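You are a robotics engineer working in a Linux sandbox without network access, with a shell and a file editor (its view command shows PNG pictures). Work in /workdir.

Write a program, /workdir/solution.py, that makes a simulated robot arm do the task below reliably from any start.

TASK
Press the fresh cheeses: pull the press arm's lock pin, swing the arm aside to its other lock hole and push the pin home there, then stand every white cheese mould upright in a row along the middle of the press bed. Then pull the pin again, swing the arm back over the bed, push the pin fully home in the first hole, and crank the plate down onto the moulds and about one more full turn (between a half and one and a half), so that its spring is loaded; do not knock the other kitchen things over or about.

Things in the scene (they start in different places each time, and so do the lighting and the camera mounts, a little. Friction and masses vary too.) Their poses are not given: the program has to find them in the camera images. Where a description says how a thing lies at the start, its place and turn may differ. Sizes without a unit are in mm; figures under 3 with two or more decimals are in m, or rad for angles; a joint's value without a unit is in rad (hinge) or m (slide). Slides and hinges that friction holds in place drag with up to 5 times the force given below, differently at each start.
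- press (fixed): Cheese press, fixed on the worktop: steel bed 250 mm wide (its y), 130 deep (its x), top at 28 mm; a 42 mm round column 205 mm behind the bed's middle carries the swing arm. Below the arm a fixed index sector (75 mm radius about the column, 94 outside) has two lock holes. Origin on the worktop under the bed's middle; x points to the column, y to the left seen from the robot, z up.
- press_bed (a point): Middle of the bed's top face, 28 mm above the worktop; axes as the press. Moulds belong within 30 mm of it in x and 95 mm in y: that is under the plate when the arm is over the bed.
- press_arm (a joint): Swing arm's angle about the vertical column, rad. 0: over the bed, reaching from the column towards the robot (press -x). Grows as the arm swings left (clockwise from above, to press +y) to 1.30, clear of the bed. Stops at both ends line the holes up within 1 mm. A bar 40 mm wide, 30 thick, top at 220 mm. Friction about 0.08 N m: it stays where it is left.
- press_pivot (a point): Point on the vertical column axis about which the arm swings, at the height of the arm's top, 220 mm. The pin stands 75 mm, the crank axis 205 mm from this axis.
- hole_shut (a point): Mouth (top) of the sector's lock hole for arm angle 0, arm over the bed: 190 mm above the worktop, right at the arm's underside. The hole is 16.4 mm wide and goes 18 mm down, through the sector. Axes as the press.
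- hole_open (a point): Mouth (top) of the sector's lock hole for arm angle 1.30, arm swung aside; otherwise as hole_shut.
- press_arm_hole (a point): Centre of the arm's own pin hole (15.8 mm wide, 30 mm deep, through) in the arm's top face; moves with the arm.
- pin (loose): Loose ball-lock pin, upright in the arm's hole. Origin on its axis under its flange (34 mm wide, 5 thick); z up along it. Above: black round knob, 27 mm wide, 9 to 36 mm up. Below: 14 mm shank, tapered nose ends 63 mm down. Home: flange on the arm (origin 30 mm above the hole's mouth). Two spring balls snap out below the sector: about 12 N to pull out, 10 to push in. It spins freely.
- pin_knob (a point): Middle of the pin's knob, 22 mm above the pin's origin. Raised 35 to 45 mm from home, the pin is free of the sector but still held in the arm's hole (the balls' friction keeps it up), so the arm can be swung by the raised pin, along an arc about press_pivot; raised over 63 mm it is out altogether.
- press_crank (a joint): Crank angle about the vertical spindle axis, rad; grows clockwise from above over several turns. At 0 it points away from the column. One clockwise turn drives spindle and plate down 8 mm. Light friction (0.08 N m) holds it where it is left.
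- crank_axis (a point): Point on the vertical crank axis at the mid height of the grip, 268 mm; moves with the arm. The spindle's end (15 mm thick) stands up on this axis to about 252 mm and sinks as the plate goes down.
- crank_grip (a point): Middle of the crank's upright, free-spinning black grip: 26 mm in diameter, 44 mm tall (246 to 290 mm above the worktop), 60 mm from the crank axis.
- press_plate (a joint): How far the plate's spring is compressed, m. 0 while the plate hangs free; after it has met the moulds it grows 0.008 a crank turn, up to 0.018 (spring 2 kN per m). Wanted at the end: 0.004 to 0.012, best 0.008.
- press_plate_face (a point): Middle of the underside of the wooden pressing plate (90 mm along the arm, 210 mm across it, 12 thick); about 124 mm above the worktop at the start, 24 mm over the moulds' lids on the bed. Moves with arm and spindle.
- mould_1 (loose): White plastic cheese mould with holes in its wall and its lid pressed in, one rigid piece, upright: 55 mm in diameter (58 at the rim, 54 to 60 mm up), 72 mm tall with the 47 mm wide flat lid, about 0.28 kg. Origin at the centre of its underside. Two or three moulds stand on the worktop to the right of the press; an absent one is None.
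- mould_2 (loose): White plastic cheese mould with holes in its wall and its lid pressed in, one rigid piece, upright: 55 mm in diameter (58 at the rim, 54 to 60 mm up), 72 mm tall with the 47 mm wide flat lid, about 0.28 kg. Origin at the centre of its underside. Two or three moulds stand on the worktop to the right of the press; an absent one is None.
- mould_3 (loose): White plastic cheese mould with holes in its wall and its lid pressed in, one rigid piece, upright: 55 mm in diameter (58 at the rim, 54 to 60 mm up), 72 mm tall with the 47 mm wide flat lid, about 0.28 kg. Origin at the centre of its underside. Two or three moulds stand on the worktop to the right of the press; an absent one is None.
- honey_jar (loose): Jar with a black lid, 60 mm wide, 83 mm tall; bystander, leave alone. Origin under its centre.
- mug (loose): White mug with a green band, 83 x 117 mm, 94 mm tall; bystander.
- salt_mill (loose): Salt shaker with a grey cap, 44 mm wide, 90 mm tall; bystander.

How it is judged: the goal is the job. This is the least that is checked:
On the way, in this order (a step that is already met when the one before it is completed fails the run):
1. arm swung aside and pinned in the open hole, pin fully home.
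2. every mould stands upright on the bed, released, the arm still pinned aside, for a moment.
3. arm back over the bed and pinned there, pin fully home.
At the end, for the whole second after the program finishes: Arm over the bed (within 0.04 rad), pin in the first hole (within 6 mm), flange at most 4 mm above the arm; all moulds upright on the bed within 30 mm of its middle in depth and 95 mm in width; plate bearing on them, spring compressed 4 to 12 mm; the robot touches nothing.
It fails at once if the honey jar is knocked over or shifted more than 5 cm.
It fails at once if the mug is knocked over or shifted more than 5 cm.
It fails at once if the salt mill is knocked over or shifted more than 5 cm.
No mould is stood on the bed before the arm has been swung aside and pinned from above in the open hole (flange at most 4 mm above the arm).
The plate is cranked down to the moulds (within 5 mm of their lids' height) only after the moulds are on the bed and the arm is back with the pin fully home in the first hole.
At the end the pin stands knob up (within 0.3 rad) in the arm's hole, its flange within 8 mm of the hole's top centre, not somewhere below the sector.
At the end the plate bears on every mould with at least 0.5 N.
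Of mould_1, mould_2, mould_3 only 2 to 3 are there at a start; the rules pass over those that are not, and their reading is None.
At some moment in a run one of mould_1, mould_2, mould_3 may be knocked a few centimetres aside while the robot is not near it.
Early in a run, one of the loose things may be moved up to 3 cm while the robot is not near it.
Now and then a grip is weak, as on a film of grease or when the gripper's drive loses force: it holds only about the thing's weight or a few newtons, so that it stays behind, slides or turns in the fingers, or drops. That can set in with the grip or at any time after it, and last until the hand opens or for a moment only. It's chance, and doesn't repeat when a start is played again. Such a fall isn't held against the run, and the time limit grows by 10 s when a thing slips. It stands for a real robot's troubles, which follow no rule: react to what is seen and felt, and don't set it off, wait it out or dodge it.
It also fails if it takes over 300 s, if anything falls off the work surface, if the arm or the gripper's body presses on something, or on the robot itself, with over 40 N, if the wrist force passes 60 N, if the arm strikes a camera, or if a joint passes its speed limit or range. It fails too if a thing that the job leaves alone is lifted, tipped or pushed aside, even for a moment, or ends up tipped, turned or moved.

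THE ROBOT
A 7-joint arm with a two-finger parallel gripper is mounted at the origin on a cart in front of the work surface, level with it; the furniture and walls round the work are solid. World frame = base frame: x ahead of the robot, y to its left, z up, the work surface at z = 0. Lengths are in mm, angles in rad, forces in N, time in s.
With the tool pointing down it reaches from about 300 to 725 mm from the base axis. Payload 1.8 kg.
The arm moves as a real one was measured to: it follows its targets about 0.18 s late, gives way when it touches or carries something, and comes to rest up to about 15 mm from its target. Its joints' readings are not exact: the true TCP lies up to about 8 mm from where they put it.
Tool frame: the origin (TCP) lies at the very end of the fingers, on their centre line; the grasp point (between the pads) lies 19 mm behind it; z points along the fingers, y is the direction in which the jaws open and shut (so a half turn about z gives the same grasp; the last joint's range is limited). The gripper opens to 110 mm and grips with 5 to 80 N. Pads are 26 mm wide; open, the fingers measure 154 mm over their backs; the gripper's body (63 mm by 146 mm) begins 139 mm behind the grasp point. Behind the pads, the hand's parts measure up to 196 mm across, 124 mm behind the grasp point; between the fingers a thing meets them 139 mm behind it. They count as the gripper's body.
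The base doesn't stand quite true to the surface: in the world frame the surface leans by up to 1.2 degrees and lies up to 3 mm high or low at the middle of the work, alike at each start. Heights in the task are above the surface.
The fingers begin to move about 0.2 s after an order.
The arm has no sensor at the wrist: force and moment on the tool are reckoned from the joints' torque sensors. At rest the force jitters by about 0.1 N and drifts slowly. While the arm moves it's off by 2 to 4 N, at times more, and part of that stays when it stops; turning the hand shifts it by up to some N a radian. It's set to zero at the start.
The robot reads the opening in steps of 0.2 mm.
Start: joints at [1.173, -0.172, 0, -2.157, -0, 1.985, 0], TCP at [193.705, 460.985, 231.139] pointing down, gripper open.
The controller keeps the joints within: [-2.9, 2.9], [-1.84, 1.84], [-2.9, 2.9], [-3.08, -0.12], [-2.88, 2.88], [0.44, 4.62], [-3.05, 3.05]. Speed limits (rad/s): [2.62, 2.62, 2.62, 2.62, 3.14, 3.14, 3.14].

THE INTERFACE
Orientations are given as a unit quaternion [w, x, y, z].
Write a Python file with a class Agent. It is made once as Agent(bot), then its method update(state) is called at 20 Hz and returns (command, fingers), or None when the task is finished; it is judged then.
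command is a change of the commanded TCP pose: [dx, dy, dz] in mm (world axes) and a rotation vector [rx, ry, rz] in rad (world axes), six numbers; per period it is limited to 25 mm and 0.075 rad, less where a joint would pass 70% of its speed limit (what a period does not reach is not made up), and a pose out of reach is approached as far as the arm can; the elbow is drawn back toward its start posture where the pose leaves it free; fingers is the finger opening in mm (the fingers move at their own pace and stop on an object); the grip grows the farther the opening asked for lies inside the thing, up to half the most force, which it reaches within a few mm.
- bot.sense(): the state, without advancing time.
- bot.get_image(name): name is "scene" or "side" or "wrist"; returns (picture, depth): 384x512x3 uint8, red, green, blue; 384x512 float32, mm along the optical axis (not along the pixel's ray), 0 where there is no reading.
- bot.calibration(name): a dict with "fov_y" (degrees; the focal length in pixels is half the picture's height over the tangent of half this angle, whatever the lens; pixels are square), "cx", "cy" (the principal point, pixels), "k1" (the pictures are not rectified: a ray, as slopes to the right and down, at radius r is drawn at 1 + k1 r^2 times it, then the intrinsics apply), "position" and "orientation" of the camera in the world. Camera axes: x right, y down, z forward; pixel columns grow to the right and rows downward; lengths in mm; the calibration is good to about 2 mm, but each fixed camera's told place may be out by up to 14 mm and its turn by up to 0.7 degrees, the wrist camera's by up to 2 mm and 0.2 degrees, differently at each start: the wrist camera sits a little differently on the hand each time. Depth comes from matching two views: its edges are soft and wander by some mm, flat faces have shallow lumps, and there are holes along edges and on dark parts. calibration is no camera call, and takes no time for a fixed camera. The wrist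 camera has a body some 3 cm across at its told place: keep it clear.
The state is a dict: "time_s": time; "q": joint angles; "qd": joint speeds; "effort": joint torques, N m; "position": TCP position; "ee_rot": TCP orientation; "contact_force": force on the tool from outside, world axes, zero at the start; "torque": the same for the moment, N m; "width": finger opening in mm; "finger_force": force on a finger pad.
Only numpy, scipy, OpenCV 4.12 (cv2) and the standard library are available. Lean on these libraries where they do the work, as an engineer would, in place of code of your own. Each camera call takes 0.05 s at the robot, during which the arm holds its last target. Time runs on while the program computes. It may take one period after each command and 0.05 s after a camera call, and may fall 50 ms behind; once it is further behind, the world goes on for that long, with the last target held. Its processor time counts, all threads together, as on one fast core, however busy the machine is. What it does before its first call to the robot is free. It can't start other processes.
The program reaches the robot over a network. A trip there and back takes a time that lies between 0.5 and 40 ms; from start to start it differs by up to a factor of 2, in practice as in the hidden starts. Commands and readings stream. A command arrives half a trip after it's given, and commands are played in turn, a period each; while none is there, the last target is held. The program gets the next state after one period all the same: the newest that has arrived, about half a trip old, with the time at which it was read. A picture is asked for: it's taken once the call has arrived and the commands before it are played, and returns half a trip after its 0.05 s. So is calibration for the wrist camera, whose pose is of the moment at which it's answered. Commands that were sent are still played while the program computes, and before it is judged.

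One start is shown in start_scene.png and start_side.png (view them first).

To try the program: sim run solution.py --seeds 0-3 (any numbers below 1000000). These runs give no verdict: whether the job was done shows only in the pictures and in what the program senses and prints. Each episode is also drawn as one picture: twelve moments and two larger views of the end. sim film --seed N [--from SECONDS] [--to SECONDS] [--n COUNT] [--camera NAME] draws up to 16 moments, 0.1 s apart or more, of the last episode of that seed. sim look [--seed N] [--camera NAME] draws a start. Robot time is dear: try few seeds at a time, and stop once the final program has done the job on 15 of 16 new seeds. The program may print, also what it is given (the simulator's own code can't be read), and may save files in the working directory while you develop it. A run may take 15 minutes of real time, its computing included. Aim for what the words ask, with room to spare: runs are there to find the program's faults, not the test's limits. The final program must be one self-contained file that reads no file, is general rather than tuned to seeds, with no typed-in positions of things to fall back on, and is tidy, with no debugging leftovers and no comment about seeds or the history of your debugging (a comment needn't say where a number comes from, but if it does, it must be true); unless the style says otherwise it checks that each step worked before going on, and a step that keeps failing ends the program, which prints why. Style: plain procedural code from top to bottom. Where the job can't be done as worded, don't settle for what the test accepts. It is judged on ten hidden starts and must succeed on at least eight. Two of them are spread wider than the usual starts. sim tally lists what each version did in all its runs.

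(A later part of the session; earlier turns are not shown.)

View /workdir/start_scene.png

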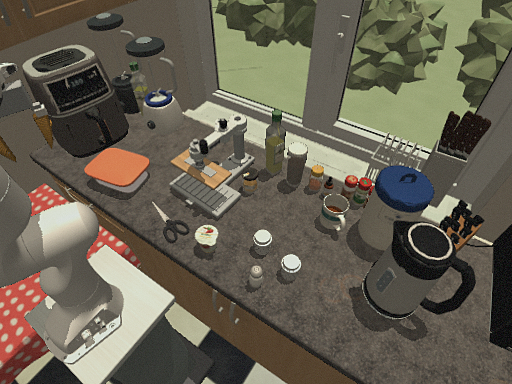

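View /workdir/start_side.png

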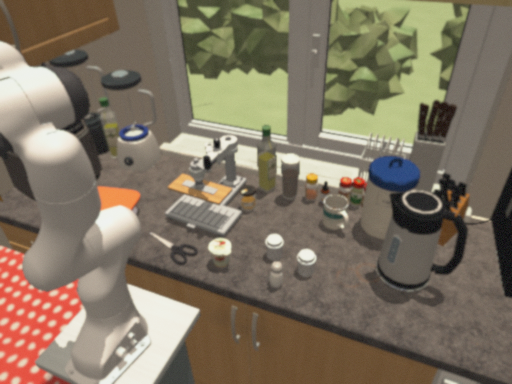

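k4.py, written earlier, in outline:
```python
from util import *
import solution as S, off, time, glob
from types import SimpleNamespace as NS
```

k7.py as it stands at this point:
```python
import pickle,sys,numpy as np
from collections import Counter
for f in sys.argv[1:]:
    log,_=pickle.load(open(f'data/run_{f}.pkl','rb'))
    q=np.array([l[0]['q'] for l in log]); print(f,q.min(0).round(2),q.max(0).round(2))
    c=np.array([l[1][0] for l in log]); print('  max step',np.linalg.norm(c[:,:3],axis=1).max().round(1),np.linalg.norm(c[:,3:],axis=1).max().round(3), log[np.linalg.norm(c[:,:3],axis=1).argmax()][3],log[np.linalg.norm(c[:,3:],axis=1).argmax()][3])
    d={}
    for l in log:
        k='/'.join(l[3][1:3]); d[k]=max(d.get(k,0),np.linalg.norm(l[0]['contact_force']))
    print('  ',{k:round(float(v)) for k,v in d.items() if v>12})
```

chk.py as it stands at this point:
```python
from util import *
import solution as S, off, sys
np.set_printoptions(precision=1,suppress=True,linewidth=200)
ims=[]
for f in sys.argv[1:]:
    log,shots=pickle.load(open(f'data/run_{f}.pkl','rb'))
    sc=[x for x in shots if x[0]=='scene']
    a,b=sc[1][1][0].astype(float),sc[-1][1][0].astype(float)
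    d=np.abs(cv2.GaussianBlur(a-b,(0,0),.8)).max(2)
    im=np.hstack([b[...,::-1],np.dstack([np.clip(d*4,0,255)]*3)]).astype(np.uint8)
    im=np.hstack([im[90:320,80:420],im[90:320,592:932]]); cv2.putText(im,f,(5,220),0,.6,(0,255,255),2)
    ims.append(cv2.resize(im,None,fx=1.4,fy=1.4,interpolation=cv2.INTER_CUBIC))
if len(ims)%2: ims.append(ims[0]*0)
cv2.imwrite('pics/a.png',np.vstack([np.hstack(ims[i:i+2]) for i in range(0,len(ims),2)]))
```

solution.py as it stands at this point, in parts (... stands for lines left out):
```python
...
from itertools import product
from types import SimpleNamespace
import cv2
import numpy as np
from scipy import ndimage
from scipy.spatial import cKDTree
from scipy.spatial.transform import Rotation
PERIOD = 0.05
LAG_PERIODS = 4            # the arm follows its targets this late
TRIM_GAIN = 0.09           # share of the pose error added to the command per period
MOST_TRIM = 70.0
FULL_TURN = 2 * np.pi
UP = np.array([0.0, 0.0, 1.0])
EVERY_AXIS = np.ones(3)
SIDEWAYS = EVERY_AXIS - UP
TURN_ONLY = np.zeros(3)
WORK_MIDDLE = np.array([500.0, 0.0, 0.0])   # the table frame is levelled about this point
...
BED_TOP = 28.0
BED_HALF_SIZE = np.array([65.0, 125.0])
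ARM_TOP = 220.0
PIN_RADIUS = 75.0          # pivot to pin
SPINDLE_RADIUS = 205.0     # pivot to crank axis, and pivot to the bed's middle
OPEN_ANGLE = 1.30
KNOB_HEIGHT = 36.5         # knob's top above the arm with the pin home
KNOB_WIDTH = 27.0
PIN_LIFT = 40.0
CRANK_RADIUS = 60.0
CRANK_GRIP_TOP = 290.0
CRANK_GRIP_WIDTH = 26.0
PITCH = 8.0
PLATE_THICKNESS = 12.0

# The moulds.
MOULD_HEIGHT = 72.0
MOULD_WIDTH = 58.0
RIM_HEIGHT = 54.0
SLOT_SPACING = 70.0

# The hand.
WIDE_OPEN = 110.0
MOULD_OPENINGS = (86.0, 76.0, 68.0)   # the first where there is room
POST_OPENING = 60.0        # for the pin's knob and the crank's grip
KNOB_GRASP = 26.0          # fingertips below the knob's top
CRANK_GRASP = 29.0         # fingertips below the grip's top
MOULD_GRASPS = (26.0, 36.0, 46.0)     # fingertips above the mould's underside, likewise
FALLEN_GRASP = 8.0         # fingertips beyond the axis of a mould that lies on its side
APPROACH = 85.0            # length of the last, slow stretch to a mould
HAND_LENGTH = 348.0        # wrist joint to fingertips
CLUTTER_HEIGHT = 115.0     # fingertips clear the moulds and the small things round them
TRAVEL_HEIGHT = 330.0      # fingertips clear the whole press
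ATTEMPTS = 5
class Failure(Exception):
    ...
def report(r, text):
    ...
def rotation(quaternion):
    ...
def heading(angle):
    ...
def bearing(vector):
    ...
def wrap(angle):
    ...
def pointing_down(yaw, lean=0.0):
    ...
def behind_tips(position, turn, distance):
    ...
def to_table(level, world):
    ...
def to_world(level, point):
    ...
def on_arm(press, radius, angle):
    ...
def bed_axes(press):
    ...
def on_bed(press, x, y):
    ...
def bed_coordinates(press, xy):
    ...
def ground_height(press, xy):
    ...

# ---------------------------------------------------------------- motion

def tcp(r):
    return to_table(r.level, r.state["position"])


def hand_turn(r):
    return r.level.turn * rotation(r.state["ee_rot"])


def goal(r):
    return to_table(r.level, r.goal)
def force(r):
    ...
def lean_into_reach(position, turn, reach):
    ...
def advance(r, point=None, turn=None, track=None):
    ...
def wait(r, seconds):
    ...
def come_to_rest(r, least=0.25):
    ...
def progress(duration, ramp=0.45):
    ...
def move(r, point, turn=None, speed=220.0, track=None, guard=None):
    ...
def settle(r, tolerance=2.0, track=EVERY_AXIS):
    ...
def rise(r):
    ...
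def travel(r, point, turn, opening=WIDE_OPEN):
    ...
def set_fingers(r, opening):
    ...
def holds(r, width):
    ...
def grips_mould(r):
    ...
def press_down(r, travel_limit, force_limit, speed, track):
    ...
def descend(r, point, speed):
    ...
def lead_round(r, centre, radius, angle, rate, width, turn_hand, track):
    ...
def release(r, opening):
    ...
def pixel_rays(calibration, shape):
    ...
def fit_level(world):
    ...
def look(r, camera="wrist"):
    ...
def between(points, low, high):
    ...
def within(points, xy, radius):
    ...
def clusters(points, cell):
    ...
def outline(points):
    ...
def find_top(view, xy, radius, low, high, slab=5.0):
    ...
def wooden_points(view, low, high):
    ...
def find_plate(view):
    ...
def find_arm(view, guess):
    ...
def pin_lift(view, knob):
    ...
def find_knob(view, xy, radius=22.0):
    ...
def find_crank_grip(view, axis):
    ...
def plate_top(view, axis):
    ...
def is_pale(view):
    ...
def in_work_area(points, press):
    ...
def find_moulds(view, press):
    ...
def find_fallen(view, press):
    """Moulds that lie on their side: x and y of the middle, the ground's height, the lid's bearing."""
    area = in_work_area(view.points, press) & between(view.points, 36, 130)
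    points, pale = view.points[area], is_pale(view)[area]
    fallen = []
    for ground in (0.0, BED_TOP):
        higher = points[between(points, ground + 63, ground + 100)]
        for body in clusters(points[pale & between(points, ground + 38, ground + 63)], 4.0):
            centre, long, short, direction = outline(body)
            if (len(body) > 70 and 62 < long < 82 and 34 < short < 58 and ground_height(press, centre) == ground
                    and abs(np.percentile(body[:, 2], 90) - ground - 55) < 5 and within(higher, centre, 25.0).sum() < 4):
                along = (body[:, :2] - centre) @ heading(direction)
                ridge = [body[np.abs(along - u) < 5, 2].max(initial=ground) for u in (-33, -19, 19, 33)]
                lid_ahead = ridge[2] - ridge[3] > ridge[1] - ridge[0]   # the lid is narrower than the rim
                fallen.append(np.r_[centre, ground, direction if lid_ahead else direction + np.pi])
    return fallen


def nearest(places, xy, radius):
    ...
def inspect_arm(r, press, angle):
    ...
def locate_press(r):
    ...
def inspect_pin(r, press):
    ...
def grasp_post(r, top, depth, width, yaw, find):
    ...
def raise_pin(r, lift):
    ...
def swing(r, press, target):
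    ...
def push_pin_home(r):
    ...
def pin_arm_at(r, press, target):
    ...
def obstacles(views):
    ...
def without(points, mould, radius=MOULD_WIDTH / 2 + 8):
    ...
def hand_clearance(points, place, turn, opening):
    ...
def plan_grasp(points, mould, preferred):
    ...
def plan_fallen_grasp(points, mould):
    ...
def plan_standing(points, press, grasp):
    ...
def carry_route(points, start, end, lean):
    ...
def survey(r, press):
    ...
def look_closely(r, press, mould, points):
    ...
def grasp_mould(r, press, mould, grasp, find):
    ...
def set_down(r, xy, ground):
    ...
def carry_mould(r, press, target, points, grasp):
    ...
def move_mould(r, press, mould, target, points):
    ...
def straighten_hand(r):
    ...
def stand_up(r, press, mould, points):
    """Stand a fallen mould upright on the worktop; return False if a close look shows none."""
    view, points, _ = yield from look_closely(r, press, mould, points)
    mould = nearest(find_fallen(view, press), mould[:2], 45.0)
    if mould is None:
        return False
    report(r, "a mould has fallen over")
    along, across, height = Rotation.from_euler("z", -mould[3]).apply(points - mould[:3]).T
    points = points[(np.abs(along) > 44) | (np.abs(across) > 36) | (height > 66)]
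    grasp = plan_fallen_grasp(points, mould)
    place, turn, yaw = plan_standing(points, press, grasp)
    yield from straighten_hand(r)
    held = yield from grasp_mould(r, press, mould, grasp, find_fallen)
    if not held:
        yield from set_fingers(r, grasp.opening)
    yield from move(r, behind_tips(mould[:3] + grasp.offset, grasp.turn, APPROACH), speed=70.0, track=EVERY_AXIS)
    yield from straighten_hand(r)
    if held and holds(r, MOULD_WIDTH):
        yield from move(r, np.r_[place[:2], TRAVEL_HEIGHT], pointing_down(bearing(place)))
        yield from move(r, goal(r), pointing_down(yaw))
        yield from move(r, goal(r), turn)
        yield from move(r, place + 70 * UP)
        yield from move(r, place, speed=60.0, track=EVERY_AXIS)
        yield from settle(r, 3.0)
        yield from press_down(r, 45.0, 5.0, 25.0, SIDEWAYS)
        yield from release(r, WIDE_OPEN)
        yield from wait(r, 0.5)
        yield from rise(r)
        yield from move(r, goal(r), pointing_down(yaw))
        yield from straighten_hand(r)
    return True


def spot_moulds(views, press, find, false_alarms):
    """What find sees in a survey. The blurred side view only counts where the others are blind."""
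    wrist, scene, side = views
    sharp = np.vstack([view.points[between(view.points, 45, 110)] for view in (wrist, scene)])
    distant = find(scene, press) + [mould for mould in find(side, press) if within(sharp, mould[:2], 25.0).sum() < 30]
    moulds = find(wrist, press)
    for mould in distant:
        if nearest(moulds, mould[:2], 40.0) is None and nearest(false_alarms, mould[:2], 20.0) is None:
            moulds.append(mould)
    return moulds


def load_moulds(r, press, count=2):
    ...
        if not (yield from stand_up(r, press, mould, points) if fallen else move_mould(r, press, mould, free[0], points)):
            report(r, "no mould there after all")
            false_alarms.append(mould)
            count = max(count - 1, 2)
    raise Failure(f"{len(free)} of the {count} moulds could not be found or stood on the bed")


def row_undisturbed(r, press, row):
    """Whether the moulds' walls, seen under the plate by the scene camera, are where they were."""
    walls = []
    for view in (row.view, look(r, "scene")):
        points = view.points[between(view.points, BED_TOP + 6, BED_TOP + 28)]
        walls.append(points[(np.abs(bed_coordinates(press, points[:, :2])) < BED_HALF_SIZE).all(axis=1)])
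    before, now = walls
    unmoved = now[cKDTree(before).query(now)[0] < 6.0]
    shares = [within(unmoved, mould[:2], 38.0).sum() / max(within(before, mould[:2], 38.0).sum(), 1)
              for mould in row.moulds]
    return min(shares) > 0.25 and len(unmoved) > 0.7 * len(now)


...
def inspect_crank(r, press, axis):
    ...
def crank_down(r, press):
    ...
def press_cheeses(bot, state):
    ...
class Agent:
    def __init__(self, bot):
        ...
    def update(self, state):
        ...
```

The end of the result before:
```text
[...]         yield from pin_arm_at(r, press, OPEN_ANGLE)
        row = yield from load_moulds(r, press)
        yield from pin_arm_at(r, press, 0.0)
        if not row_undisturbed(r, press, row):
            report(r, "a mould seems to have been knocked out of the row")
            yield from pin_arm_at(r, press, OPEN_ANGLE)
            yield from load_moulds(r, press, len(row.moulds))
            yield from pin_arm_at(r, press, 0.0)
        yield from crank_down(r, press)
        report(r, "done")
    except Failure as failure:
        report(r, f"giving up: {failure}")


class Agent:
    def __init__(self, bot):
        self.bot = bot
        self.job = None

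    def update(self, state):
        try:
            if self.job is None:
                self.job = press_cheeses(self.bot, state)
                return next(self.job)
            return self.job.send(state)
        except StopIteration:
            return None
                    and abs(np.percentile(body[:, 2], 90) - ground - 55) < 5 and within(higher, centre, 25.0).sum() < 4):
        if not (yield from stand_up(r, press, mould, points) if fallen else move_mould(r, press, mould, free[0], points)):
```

```bash
cd /workdir; cat > k8.py <<'E'
from k4 import *
for f,piv,yaw in (('4520',(731.3,-17.4),-.111),('1039',(700.5,-1.3),-.139),('2279',(702.8,11),.022),('7500',(710.3,87.4),.076),('0704',(718,6.6),-.044)):
  log,shots=pickle.load(open(f'data/run_{f}.pkl','rb')); print(f)
  press=NS(pivot=np.array(piv),yaw=yaw); press.bed=S.on_arm(press,205,0)
  for k,(n,im,c,st) in enumerate(shots):
    held=48<st['width']<55
    if n=='wrist' and (held or (k+1<len(shots) and shots[k+1][0]=='scene' and shots[k+2][0]=='side')):
        r,v=off.mk(n,im,c,st); p=v.points[S.between(v.points,25,31)]; b=S.bed_coordinates(press,p[:,:2])
        m=(abs(b[:,0])<85)&(b[:,1]<-60)&(b[:,1]>-140)
        x=np.percentile(b[m,0],[.5,99.5]) if m.sum()>50 else None
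        t=S.tcp(r); lid=S.find_top(v,t[:2],42,t[2],t[2]+72) if held else None
        print('  ',round(st['time_s']),'z',t[2].round(),m.sum(),'bed x',x,None if x is None else x.mean().round(1),'ymin',np.percentile(b[m,1],.5).round(1) if m.sum() else 0,'lid',None if lid is None else S.bed_coordinates(press,lid[:2]),[S.bed_coordinates(press,q[:2]) for q in S.find_moulds(v,press) if q[2]>0])
E
python3 k8.py
```

```text
4520
   29 z 328.0 2865 bed x [-58.6  65.6] 3.5 ymin -122.0 lid None []
   45 z 79.0 10195 bed x [-61.8  62.6] 0.4 ymin -117.8 lid [-1.7 41.1] []
   54 z 328.0 2836 bed x [-58.4  65.4] 3.5 ymin -123.1 lid None [array([ 9.3, 30.7])]
   71 z 142.0 6398 bed x [-62.   62.4] 0.2 ymin -120.6 lid [  0.5 -27.2] []
   79 z 327.0 2695 bed x [-57.8  65.3] 3.8 ymin -123.5 lid None [array([  6.3, -38.5]), array([ 8.2, 30.5])]
1039
   30 z 328.0 2555 bed x [-60.3  59.6] -0.4 ymin -117.3 lid None []
   46 z 77.0 9544 bed x [-64.2  59.5] -2.3 ymin -113.0 lid [-0.4 42.1] []
   54 z 326.0 2584 bed x [-60.3  61.1] 0.4 ymin -118.4 lid None [array([ 9.6, 32.1])]
   72 z 143.0 5998 bed x [-64.4  58.7] -2.8 ymin -116.2 lid [  4.9 -22.3] []
   80 z 325.0 2490 bed x [-61.1  61.6] 0.3 ymin -118.7 lid None [array([  7.3, -37.5]), array([ 9.9, 32.3])]
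2279
   29 z 328.0 2840 bed x [-60.2  62.9] 1.4 ymin -121.6 lid None []
   42 z 125.0 7289 bed x [-63.   61.5] -0.8 ymin -117.4 lid [-5.1 39.6] []
   50 z 327.0 2859 bed x [-61.1  63.2] 1.1 ymin -123.1 lid None [array([-14.2,  98.5])]
   62 z 80.0 9901 bed x [-63.4  60.7] -1.4 ymin -116.9 lid [-0.3 28.9] []
   69 z 326.0 2840 bed x [-60.9  62.6] 0.8 ymin -121.7 lid None [array([ 9.7, 29.3])]
   85 z 144.0 6165 bed x [-63.1  60.5] -1.3 ymin -119.8 lid [ -1.2 -27.9] []
   93 z 327.0 2683 bed x [-60.8  62.9] 1.1 ymin -123.3 lid None [array([  6.1, -39.2]), array([ 8.8, 29.8])]
7500
   29 z 328.0 2798 bed x [-58.6  64.1] 2.7 ymin -121.5 lid None []
   47 z 112.0 6480 bed x [-61.1  63.5] 1.2 ymin -103.8 lid [ 5.4 80.7] []
   55 z 328.0 2790 bed x [-59.2  64.1] 2.5 ymin -122.2 lid None [array([ 5.9, 63.7])]
   72 z 148.0 6176 bed x [-61.6  62.4] 0.4 ymin -118.5 lid [-0.2  6.9] []
   80 z 327.0 2817 bed x [-61.1  63.6] 1.3 ymin -122.4 lid None [array([ 6.5, 64.2]), array([ 5.6, -4. ])]
   97 z 151.0 5278 bed x [-62.1  61.3] -0.4 ymin -120.2 lid [ -3.  -62.4] []
   106 z 327.0 1713 bed x [-60.2  64.4] 2.1 ymin -122.9 lid None [array([ 6. , 64.8]), array([ 5.7, -3.9]), array([  5. , -75.2])]
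Traceback (most recent call last):
  File "/workdir/k8.py", line 7, in <module>
    if n=='wrist' and (held or (k+1<len(shots) and shots[k+1][0]=='scene' and shots[k+2][0]=='side')):
                                                                              ~~~~~^^^^^
IndexError: list index out of range
```

```bash
cd /workdir; python3 - <<'E'
s=open('solution.py').read()
def rep(a,b):
    global s
    assert s.count(a)==1,(s.count(a),a)
    s=s.replace(a,b)
def block(a,b,new):
    global s
    i=s.index(a); j=s.index(b,i); s=s[:i]+new+s[j:]
block('def hand_turn(','def goal(','')
rep("SLOT_SPACING = 70.0\n","SLOT_SPACING = 70.0\nSLOT_TOLERANCE = np.array([19.0, 13.0])   # in the bed's depth and width\n")
rep("behind_tips(mould[:3] + grasp.offset, grasp.turn, APPROACH), speed=70.0","behind_tips(goal(r), grasp.turn, APPROACH), speed=70.0")
rep('''            if (len(body) > 70 and 62 < long < 82 and 34 < short < 58 and ground_height(press, centre) == ground
                    and abs(np.percentile(body[:, 2], 90) - ground - 55) < 5 and within(higher, centre, 25.0).sum() < 4):
''','''            height = np.percentile(body[:, 2], 90) - ground
            barrel = len(body) > 70 and 62 < long < 82 and 34 < short < 58 and 50 < height < 60
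            if barrel and ground_height(press, centre) == ground and within(higher, centre, 25.0).sum() < 4:
''')
block('def spot_moulds(','def row_undisturbed(','''def spot_moulds(views, press, find, false_alarms, searching):
    """What find sees in a survey. Unless searching, the blurred side view counts only where the others are blind."""
    wrist, scene, side = views
    sharp = np.vstack([view.points[between(view.points, 45, 110)] for view in (wrist, scene)])
    blurred = [mould for mould in find(side, press) if searching or within(sharp, mould[:2], 25.0).sum() < 30]
    moulds = find(wrist, press)
    for mould in find(scene, press) + blurred:
        if nearest(moulds, mould[:2], 40.0) is None and nearest(false_alarms, mould[:2], 20.0) is None:
            moulds.append(mould)
    return moulds


def in_slot(press, mould, slot):
    return (np.abs((mould[:2] - slot) @ bed_axes(press).T) < SLOT_TOLERANCE).all()


def load_moulds(r, press, count=2):
    """Stand every mould, at least count, in a row along the bed's middle; return the row as last seen."""
    false_alarms, searching = [], False
    for _ in range(5 + ATTEMPTS):
        views = yield from survey(r, press)
        moulds = spot_moulds(views, press, find_moulds, false_alarms, searching)
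        fallen = spot_moulds(views, press, find_fallen, false_alarms, searching)
        count = min(max(count, len(moulds) + len(fallen)), 3)
        slots = [on_bed(press, 0.0, SLOT_SPACING * ((count - 1) / 2 - index)) for index in range(count)]
        free = [slot for slot in slots if not any(in_slot(press, mould, slot) for mould in moulds)]
        waiting = [mould for mould in moulds if not any(in_slot(press, mould, slot) for slot in slots)]
        report(r, f"moulds at {[bed_coordinates(press, mould[:2]).round().tolist() for mould in moulds]}"
                  f" from the bed's middle, {len(free)} of {count} to go")
        if not free:
            return SimpleNamespace(moulds=[nearest(moulds, slot, np.inf) for slot in slots], view=views[1])
        mould = nearest(fallen or waiting, press.bed, np.inf)
        searching = mould is None
        if searching:
            continue
        if fallen:
            real = yield from stand_up(r, press, mould, obstacles(views[:2]))
        else:
            real = yield from move_mould(r, press, mould, free[0], obstacles(views[:2]))
        if not real:
            report(r, "no mould there after all")
            false_alarms.append(mould)
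            count = max(count - 1, 2)
    raise Failure(f"{len(free)} of the {count} moulds could not be found or stood on the bed")


''')
open('solution.py','w').write(s)
E
awk 'length>120' solution.py; python3 -c "import solution"; sed -n 392,560p solution.py; sim run solution.py --seeds 100-103
```

```text

def outline(points):
    """Centre, long side, short side and bearing of the long side, seen from above."""
    corners = cv2.boxPoints(cv2.minAreaRect(points[:, :2].astype(np.float32))).astype(float)
    short, long = sorted(np.diff(corners[:3], axis=0), key=np.linalg.norm)
    return corners.mean(axis=0), np.linalg.norm(long), np.linalg.norm(short), bearing(long)


def find_top(view, xy, radius, low, high, slab=5.0):
    """Centre of the top of the highest thing near xy between two heights, or None."""
    points = view.points[between(view.points, low, high)]
    points = points[within(points, xy, radius)]
    if len(points) < 25:
        return None
    points = points[points[:, 2] > np.sort(points[:, 2])[-10] - slab]
    points = max(clusters(points, 3.0), key=len)
    return np.r_[outline(points)[0], np.median(points[:, 2])]


def wooden_points(view, low, high):
    red, green, blue = view.colours.T
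    wooden = (red > 1.3 * blue) & (green > 1.12 * blue) & (red > green) & (red < 1.6 * green)
    return view.points[wooden & between(view.points, low, high)]


def find_plate(view):
    """Centre of the wooden plate and the press's yaw, roughly, or None."""
    for group in sorted(clusters(wooden_points(view, 122, 150), 24.0), key=len, reverse=True):
        centre, long, short, direction = outline(group)
        if len(group) > 100 and 170 < long < 250 and 55 < short < 125:
            return centre, wrap(2 * direction - np.pi) / 2
    return None


def find_arm(view, guess):
    """Pivot and bearing (from the spindle to the pivot) of the swing arm, or None."""
    bar = view.points[between(view.points, ARM_TOP - 4, ARM_TOP + 7)]
    groups = clusters(bar[within(bar, guess.pivot, 240.0)], 8.0)
    if not groups:
        return None
    bar = max(groups, key=len)
    cells = np.unique(np.round(bar[:, :2] / 2), axis=0) * 2
    middle = cells.mean(axis=0)
    axis = np.linalg.svd(cells - middle, full_matrices=False)[2][0]
    axis *= np.sign(axis @ (guess.pivot - middle))
    hub_radius = 33.0
    hub = middle + axis * (np.percentile((cells - middle) @ axis, 99.7) - hub_radius)
    if within(bar, hub, hub_radius).sum() < 300:
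        return None
    hub_top = np.median(bar[within(bar, hub, hub_radius), 2])
    cap = find_top(view, hub, 22.0, hub_top + 2.2, hub_top + 9)
    knob = find_knob(view, hub - PIN_RADIUS * axis)
    if cap is None or knob is None or abs(np.linalg.norm(knob[:2] - cap[:2]) - PIN_RADIUS) > 6:
        return None
    shank = cells[np.abs((cells - cap[:2]) @ axis + 140) < 32]
    if len(shank) < 200:
        return None
    across = np.array([-axis[1], axis[0]])
    side = np.percentile((shank - cap[:2]) @ across, [3, 97]).mean()
    return cap[:2], bearing(140 * axis - side * across)


def pin_lift(view, knob):
    """Height of the pin above home, from its knob and the arm's top beside it."""
    bar = view.points[between(view.points, ARM_TOP - 5, ARM_TOP + 3)]
    bar = bar[within(bar, knob[:2], 60.0)]
    return knob[2] - KNOB_HEIGHT - (np.median(bar[:, 2]) if len(bar) > 50 else ARM_TOP)


def find_knob(view, xy, radius=22.0):
    return find_top(view, xy, radius, ARM_TOP + 25, ARM_TOP + 110)


def find_crank_grip(view, axis):
    return find_top(view, axis, CRANK_RADIUS + 25, CRANK_GRIP_TOP - 15, CRANK_GRIP_TOP + 8)


def plate_top(view, axis):
    wood = wooden_points(view, BED_TOP + 60, BED_TOP + 130)
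    wood = wood[within(wood, axis, 115.0)]
    if len(wood) < 200:
        raise Failure("the plate is not in view")
    return np.median(wood[:, 2])


def is_pale(view):
    brightest = view.colours.max(axis=1)
    return (brightest > 60) & (view.colours.min(axis=1) > 0.72 * brightest)


def in_work_area(points, press):
    """Within the robot's reach, on the bed, close round it or to the right of it."""
    reachable = within(points, np.zeros(2), 740.0) & ~within(points, np.zeros(2), 260.0)
    return reachable & (bed_coordinates(press, points[:, :2])[:, 1] < 330)


def find_moulds(view, press):
    """Centres of the undersides of the upright moulds, known by their plain white lids."""
    area = in_work_area(view.points, press) & between(view.points, 60, 130)
    points, pale = view.points[area], is_pale(view)[area]
    moulds = []
    for base in (0.0, BED_TOP):
        top = base + MOULD_HEIGHT
        level = between(points, top - 6, top + 6)
        foreign = points[(level & ~pale) | between(points, top + 8, top + 30)]
        for lid in clusters(points[level & pale], 4.0):
            centre, long, short, _ = outline(lid)
            disc = len(lid) > 30 and 28 < short and long < 56 and within(lid, centre, 12.0).mean() > 0.12
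            if (disc and ground_height(press, centre) == base and abs(np.median(lid[:, 2]) - top) < 4.5
                    and within(foreign, centre, 20.0).sum() < 0.04 * len(lid)):
                moulds.append(np.r_[centre, base])
    return moulds


def find_fallen(view, press):
    """Moulds that lie on their side: x and y of the middle, the ground's height, the lid's bearing."""
    area = in_work_area(view.points, press) & between(view.points, 36, 130)
    points, pale = view.points[area], is_pale(view)[area]
    fallen = []
    for ground in (0.0, BED_TOP):
        higher = points[between(points, ground + 63, ground + 100)]
        for body in clusters(points[pale & between(points, ground + 38, ground + 63)], 4.0):
            centre, long, short, direction = outline(body)
            height = np.percentile(body[:, 2], 90) - ground
            barrel = len(body) > 70 and 62 < long < 82 and 34 < short < 58 and 50 < height < 60
            if barrel and ground_height(press, centre) == ground and within(higher, centre, 25.0).sum() < 4:
                along = (body[:, :2] - centre) @ heading(direction)
                ridge = [body[np.abs(along - u) < 5, 2].max(initial=ground) for u in (-33, -19, 19, 33)]
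                lid_ahead = ridge[2] - ridge[3] > ridge[1] - ridge[0]   # the lid is narrower than the rim
                fallen.append(np.r_[centre, ground, direction if lid_ahead else direction + np.pi])
    return fallen


def nearest(places, xy, radius):
    places = [place for place in places if np.linalg.norm(place[:2] - xy) < radius]
    return min(places, key=lambda place: np.linalg.norm(place[:2] - xy), default=None)


# ---------------------------------------------------------------- the press arm and its pin

def inspect_arm(r, press, angle):
    """Look down on the arm, expected near angle; return its pivot, its bearing and the view."""
    for back in (45.0, 25.0, 65.0, 35.0):
        place = np.r_[on_arm(press, PIN_RADIUS + back, angle), TRAVEL_HEIGHT]
        yield from travel(r, place, pointing_down(press.yaw - angle))
        view = look(r)
        arm = find_arm(view, press)
        if arm is not None:
            return *arm, view
    raise Failure("the press arm is not seen from above")


def locate_press(r):
    """Find the press with the fixed cameras, then measure it with the wrist camera."""
    plates = {camera: find_plate(look(r, camera)) for camera in r.camera_shift}
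    plates = {camera: plate for camera, plate in plates.items() if plate is not None}
    if not plates:
        raise Failure("neither fixed camera shows the press")
    centre, yaw = next(iter(plates.values()))
    press = SimpleNamespace(pivot=centre + SPINDLE_RADIUS * heading(yaw), yaw=yaw, angle=0.0)
    for _ in range(2):
        press.pivot, press.yaw, _ = yield from inspect_arm(r, press, 0.0)
    press.bed = on_arm(press, SPINDLE_RADIUS, 0.0)
    for camera, (centre, _) in plates.items():
        r.camera_shift[camera] = np.r_[press.bed - centre, 0.0]
    report(r, f"press: pivot at {press.pivot.round(1)}, yaw {press.yaw:.3f}")
    return press


seed 100: ran (125.08 s, 0.95 s of it while the program computed)
  peaks (forces smoothed over 0.04 s; joint_speed as a share of its limit): {'wrist_N': 27.76, 'joint_speed': 0.45}
  printed:
       7.3 s  press: pivot at [727.6   8.6], yaw -0.139
       9.1 s  arm at 0.001 rad, pin 0.5 mm above home
      16.0 s  pin raised 42.0 mm
      21.1 s  swung to 1.368 rad
      27.0 s  arm at 1.310 rad, pin 0.5 mm above home
      29.0 s  moulds at [[7.0, -280.0], [97.0, -401.0]] from the bed's middle, 2 of 2 to go
      33.2 s  grasping with 128 mm of room, 86 mm open
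      52.9 s  moulds at [[10.0, 31.0], [97.0, -404.0]] from the bed's middle, 1 of 2 to go
      57.8 s  grasping with 33 mm of room, 86 mm open
      77.1 s  moulds at [[6.0, -37.0], [9.0, 31.0]] from the bed's middle, 0 of 2 to go
      79.2 s  arm at 1.313 rad, pin 0.7 mm above home
      85.7 s  pin raised 42.9 mm
      90.8 s  swung to -0.043 rad
      97.2 s  arm at 0.011 rad, pin 0.6 mm above home
      98.8 s  plate 23.9 mm above the lids
     123.7 s  plate 0.7 mm above the lids
     123.7 s  cranked 1.00 turns past the lids
     123.7 s  done
seed 101: ran (144.02 s, 1.05 s of it while the program computed)
  peaks (forces smoothed over 0.04 s; joint_speed as a share of its limit): {'wrist_N': 28.55, 'joint_speed': 0.44}
  printed:
       7.7 s  press: pivot at [731.7  21.1], yaw 0.024
       9.5 s  arm at -0.009 rad, pin 0.4 mm above home
      16.2 s  pin raised 35.8 mm
      18.0 s  pin raised 40.2 mm
      22.7 s  swung to 1.380 rad
      28.6 s  arm at 1.302 rad, pin 0.3 mm above home
      30.6 s  moulds at [[-53.0, -215.0], [-111.0, -319.0]] from the bed's middle, 2 of 2 to go
      34.5 s  no mould there after all
      38.3 s  moulds at [[-94.0, -231.0], [-110.0, -316.0]] from the bed's middle, 2 of 2 to go
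      42.4 s  grasping with 25 mm of room, 86 mm open
      62.5 s  moulds at [[4.0, 30.0], [-111.0, -318.0]] from the bed's middle, 1 of 2 to go
      67.0 s  grasping with 23 mm of room, 86 mm open
      88.3 s  moulds at [[6.0, -39.0], [4.0, 29.0]] from the bed's middle, 0 of 2 to go
      91.2 s  arm at 1.303 rad, pin 0.3 mm above home
      96.6 s  the pin slipped in the fingers
      99.6 s  arm at 1.320 rad, pin 0.3 mm above home
     105.9 s  pin raised 43.6 mm
     111.1 s  swung to -0.070 rad
     117.5 s  arm at -0.007 rad, pin 0.4 mm above home
     119.0 s  plate 21.9 mm above the lids
     142.7 s  plate 0.3 mm above the lids
     142.7 s  cranked 0.99 turns past the lids
     142.7 s  done
seed 102: ran (153.83 s, 1.2 s of it while the program computed)
  peaks (forces smoothed over 0.04 s; joint_speed as a share of its limit): {'wrist_N': 31.94, 'joint_speed': 0.4}
  printed:
       7.6 s  press: pivot at [706.4  22.5], yaw -0.072
       9.4 s  arm at -0.006 rad, pin 0.1 mm above home
      16.6 s  pin raised 41.1 mm
      20.8 s  swung to 1.392 rad
      27.0 s  arm at 1.299 rad, pin 0.3 mm above home
      29.0 s  moulds at [[-150.0, -402.0], [-27.0, -377.0], [54.0, -245.0]] from the bed's middle, 3 of 3 to go
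      33.1 s  grasping with 89 mm of room, 86 mm open
      53.1 s  moulds at [[5.0, 64.0], [-148.0, -402.0], [-28.0, -377.0]] from the bed's middle, 2 of 3 to go
      57.9 s  grasping with 26 mm of room, 86 mm open
      80.1 s  moulds at [[6.0, -4.0], [7.0, 63.0], [-148.0, -402.0]] from the bed's middle, 1 of 3 to go
      85.0 s  grasping with 49 mm of room, 86 mm open
     107.0 s  moulds at [[5.0, -73.0], [6.0, -3.0], [7.0, 64.0]] from the bed's middle, 0 of 3 to go
     110.0 s  arm at 1.301 rad, pin 0.5 mm above home
     116.1 s  pin raised 42.3 mm
     121.3 s  swung to -0.060 rad
     127.5 s  arm at -0.014 rad, pin 0.4 mm above home
     129.0 s  plate 21.3 mm above the lids
     152.5 s  plate 0.0 mm above the lids
     152.5 s  cranked 0.99 turns past the lids
     152.5 s  done
seed 103: ran (128.92 s, 0.99 s of it while the program computed)
  peaks (forces smoothed over 0.04 s; joint_speed as a share of its limit): {'wrist_N': 28.25, 'joint_speed': 0.36}
  printed:
       7.7 s  press: pivot at [709.   25.5], yaw 0.101
       9.4 s  arm at -0.009 rad, pin 0.3 mm above home
      16.4 s  pin raised 42.2 mm
      21.6 s  swung to 1.354 rad
      27.5 s  arm at 1.305 rad, pin 0.4 mm above home
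      29.5 s  moulds at [[-185.0, -332.0], [18.0, -397.0]] from the bed's middle, 2 of 2 to go
      34.2 s  grasping with 44 mm of room, 86 mm open
      54.6 s  moulds at [[8.0, 27.0], [22.0, -393.0]] from the bed's middle, 1 of 2 to go
      59.4 s  grasping with 15 mm of room, 86 mm open
      81.6 s  moulds at [[4.0, -38.0], [6.0, 27.0]] from the bed's middle, 0 of 2 to go
      84.5 s  arm at 1.306 rad, pin 0.2 mm above home
      90.8 s  pin raised 43.2 mm
      96.0 s  swung to -0.051 rad
     102.3 s  arm at -0.007 rad, pin 0.3 mm above home
     103.9 s  plate 23.3 mm above the lids
     127.5 s  plate 0.4 mm above the lids
     127.5 s  cranked 1.00 turns past the lids
     127.5 s  done
seed 100 drawn, picture: /workdir/pics/film_59_100.png
seed 101 drawn, picture: /workdir/pics/film_59_101.png
seed 102 drawn, picture: /workdir/pics/film_59_102.png
seed 103 drawn, picture: /workdir/pics/film_59_103.png
4 run
```

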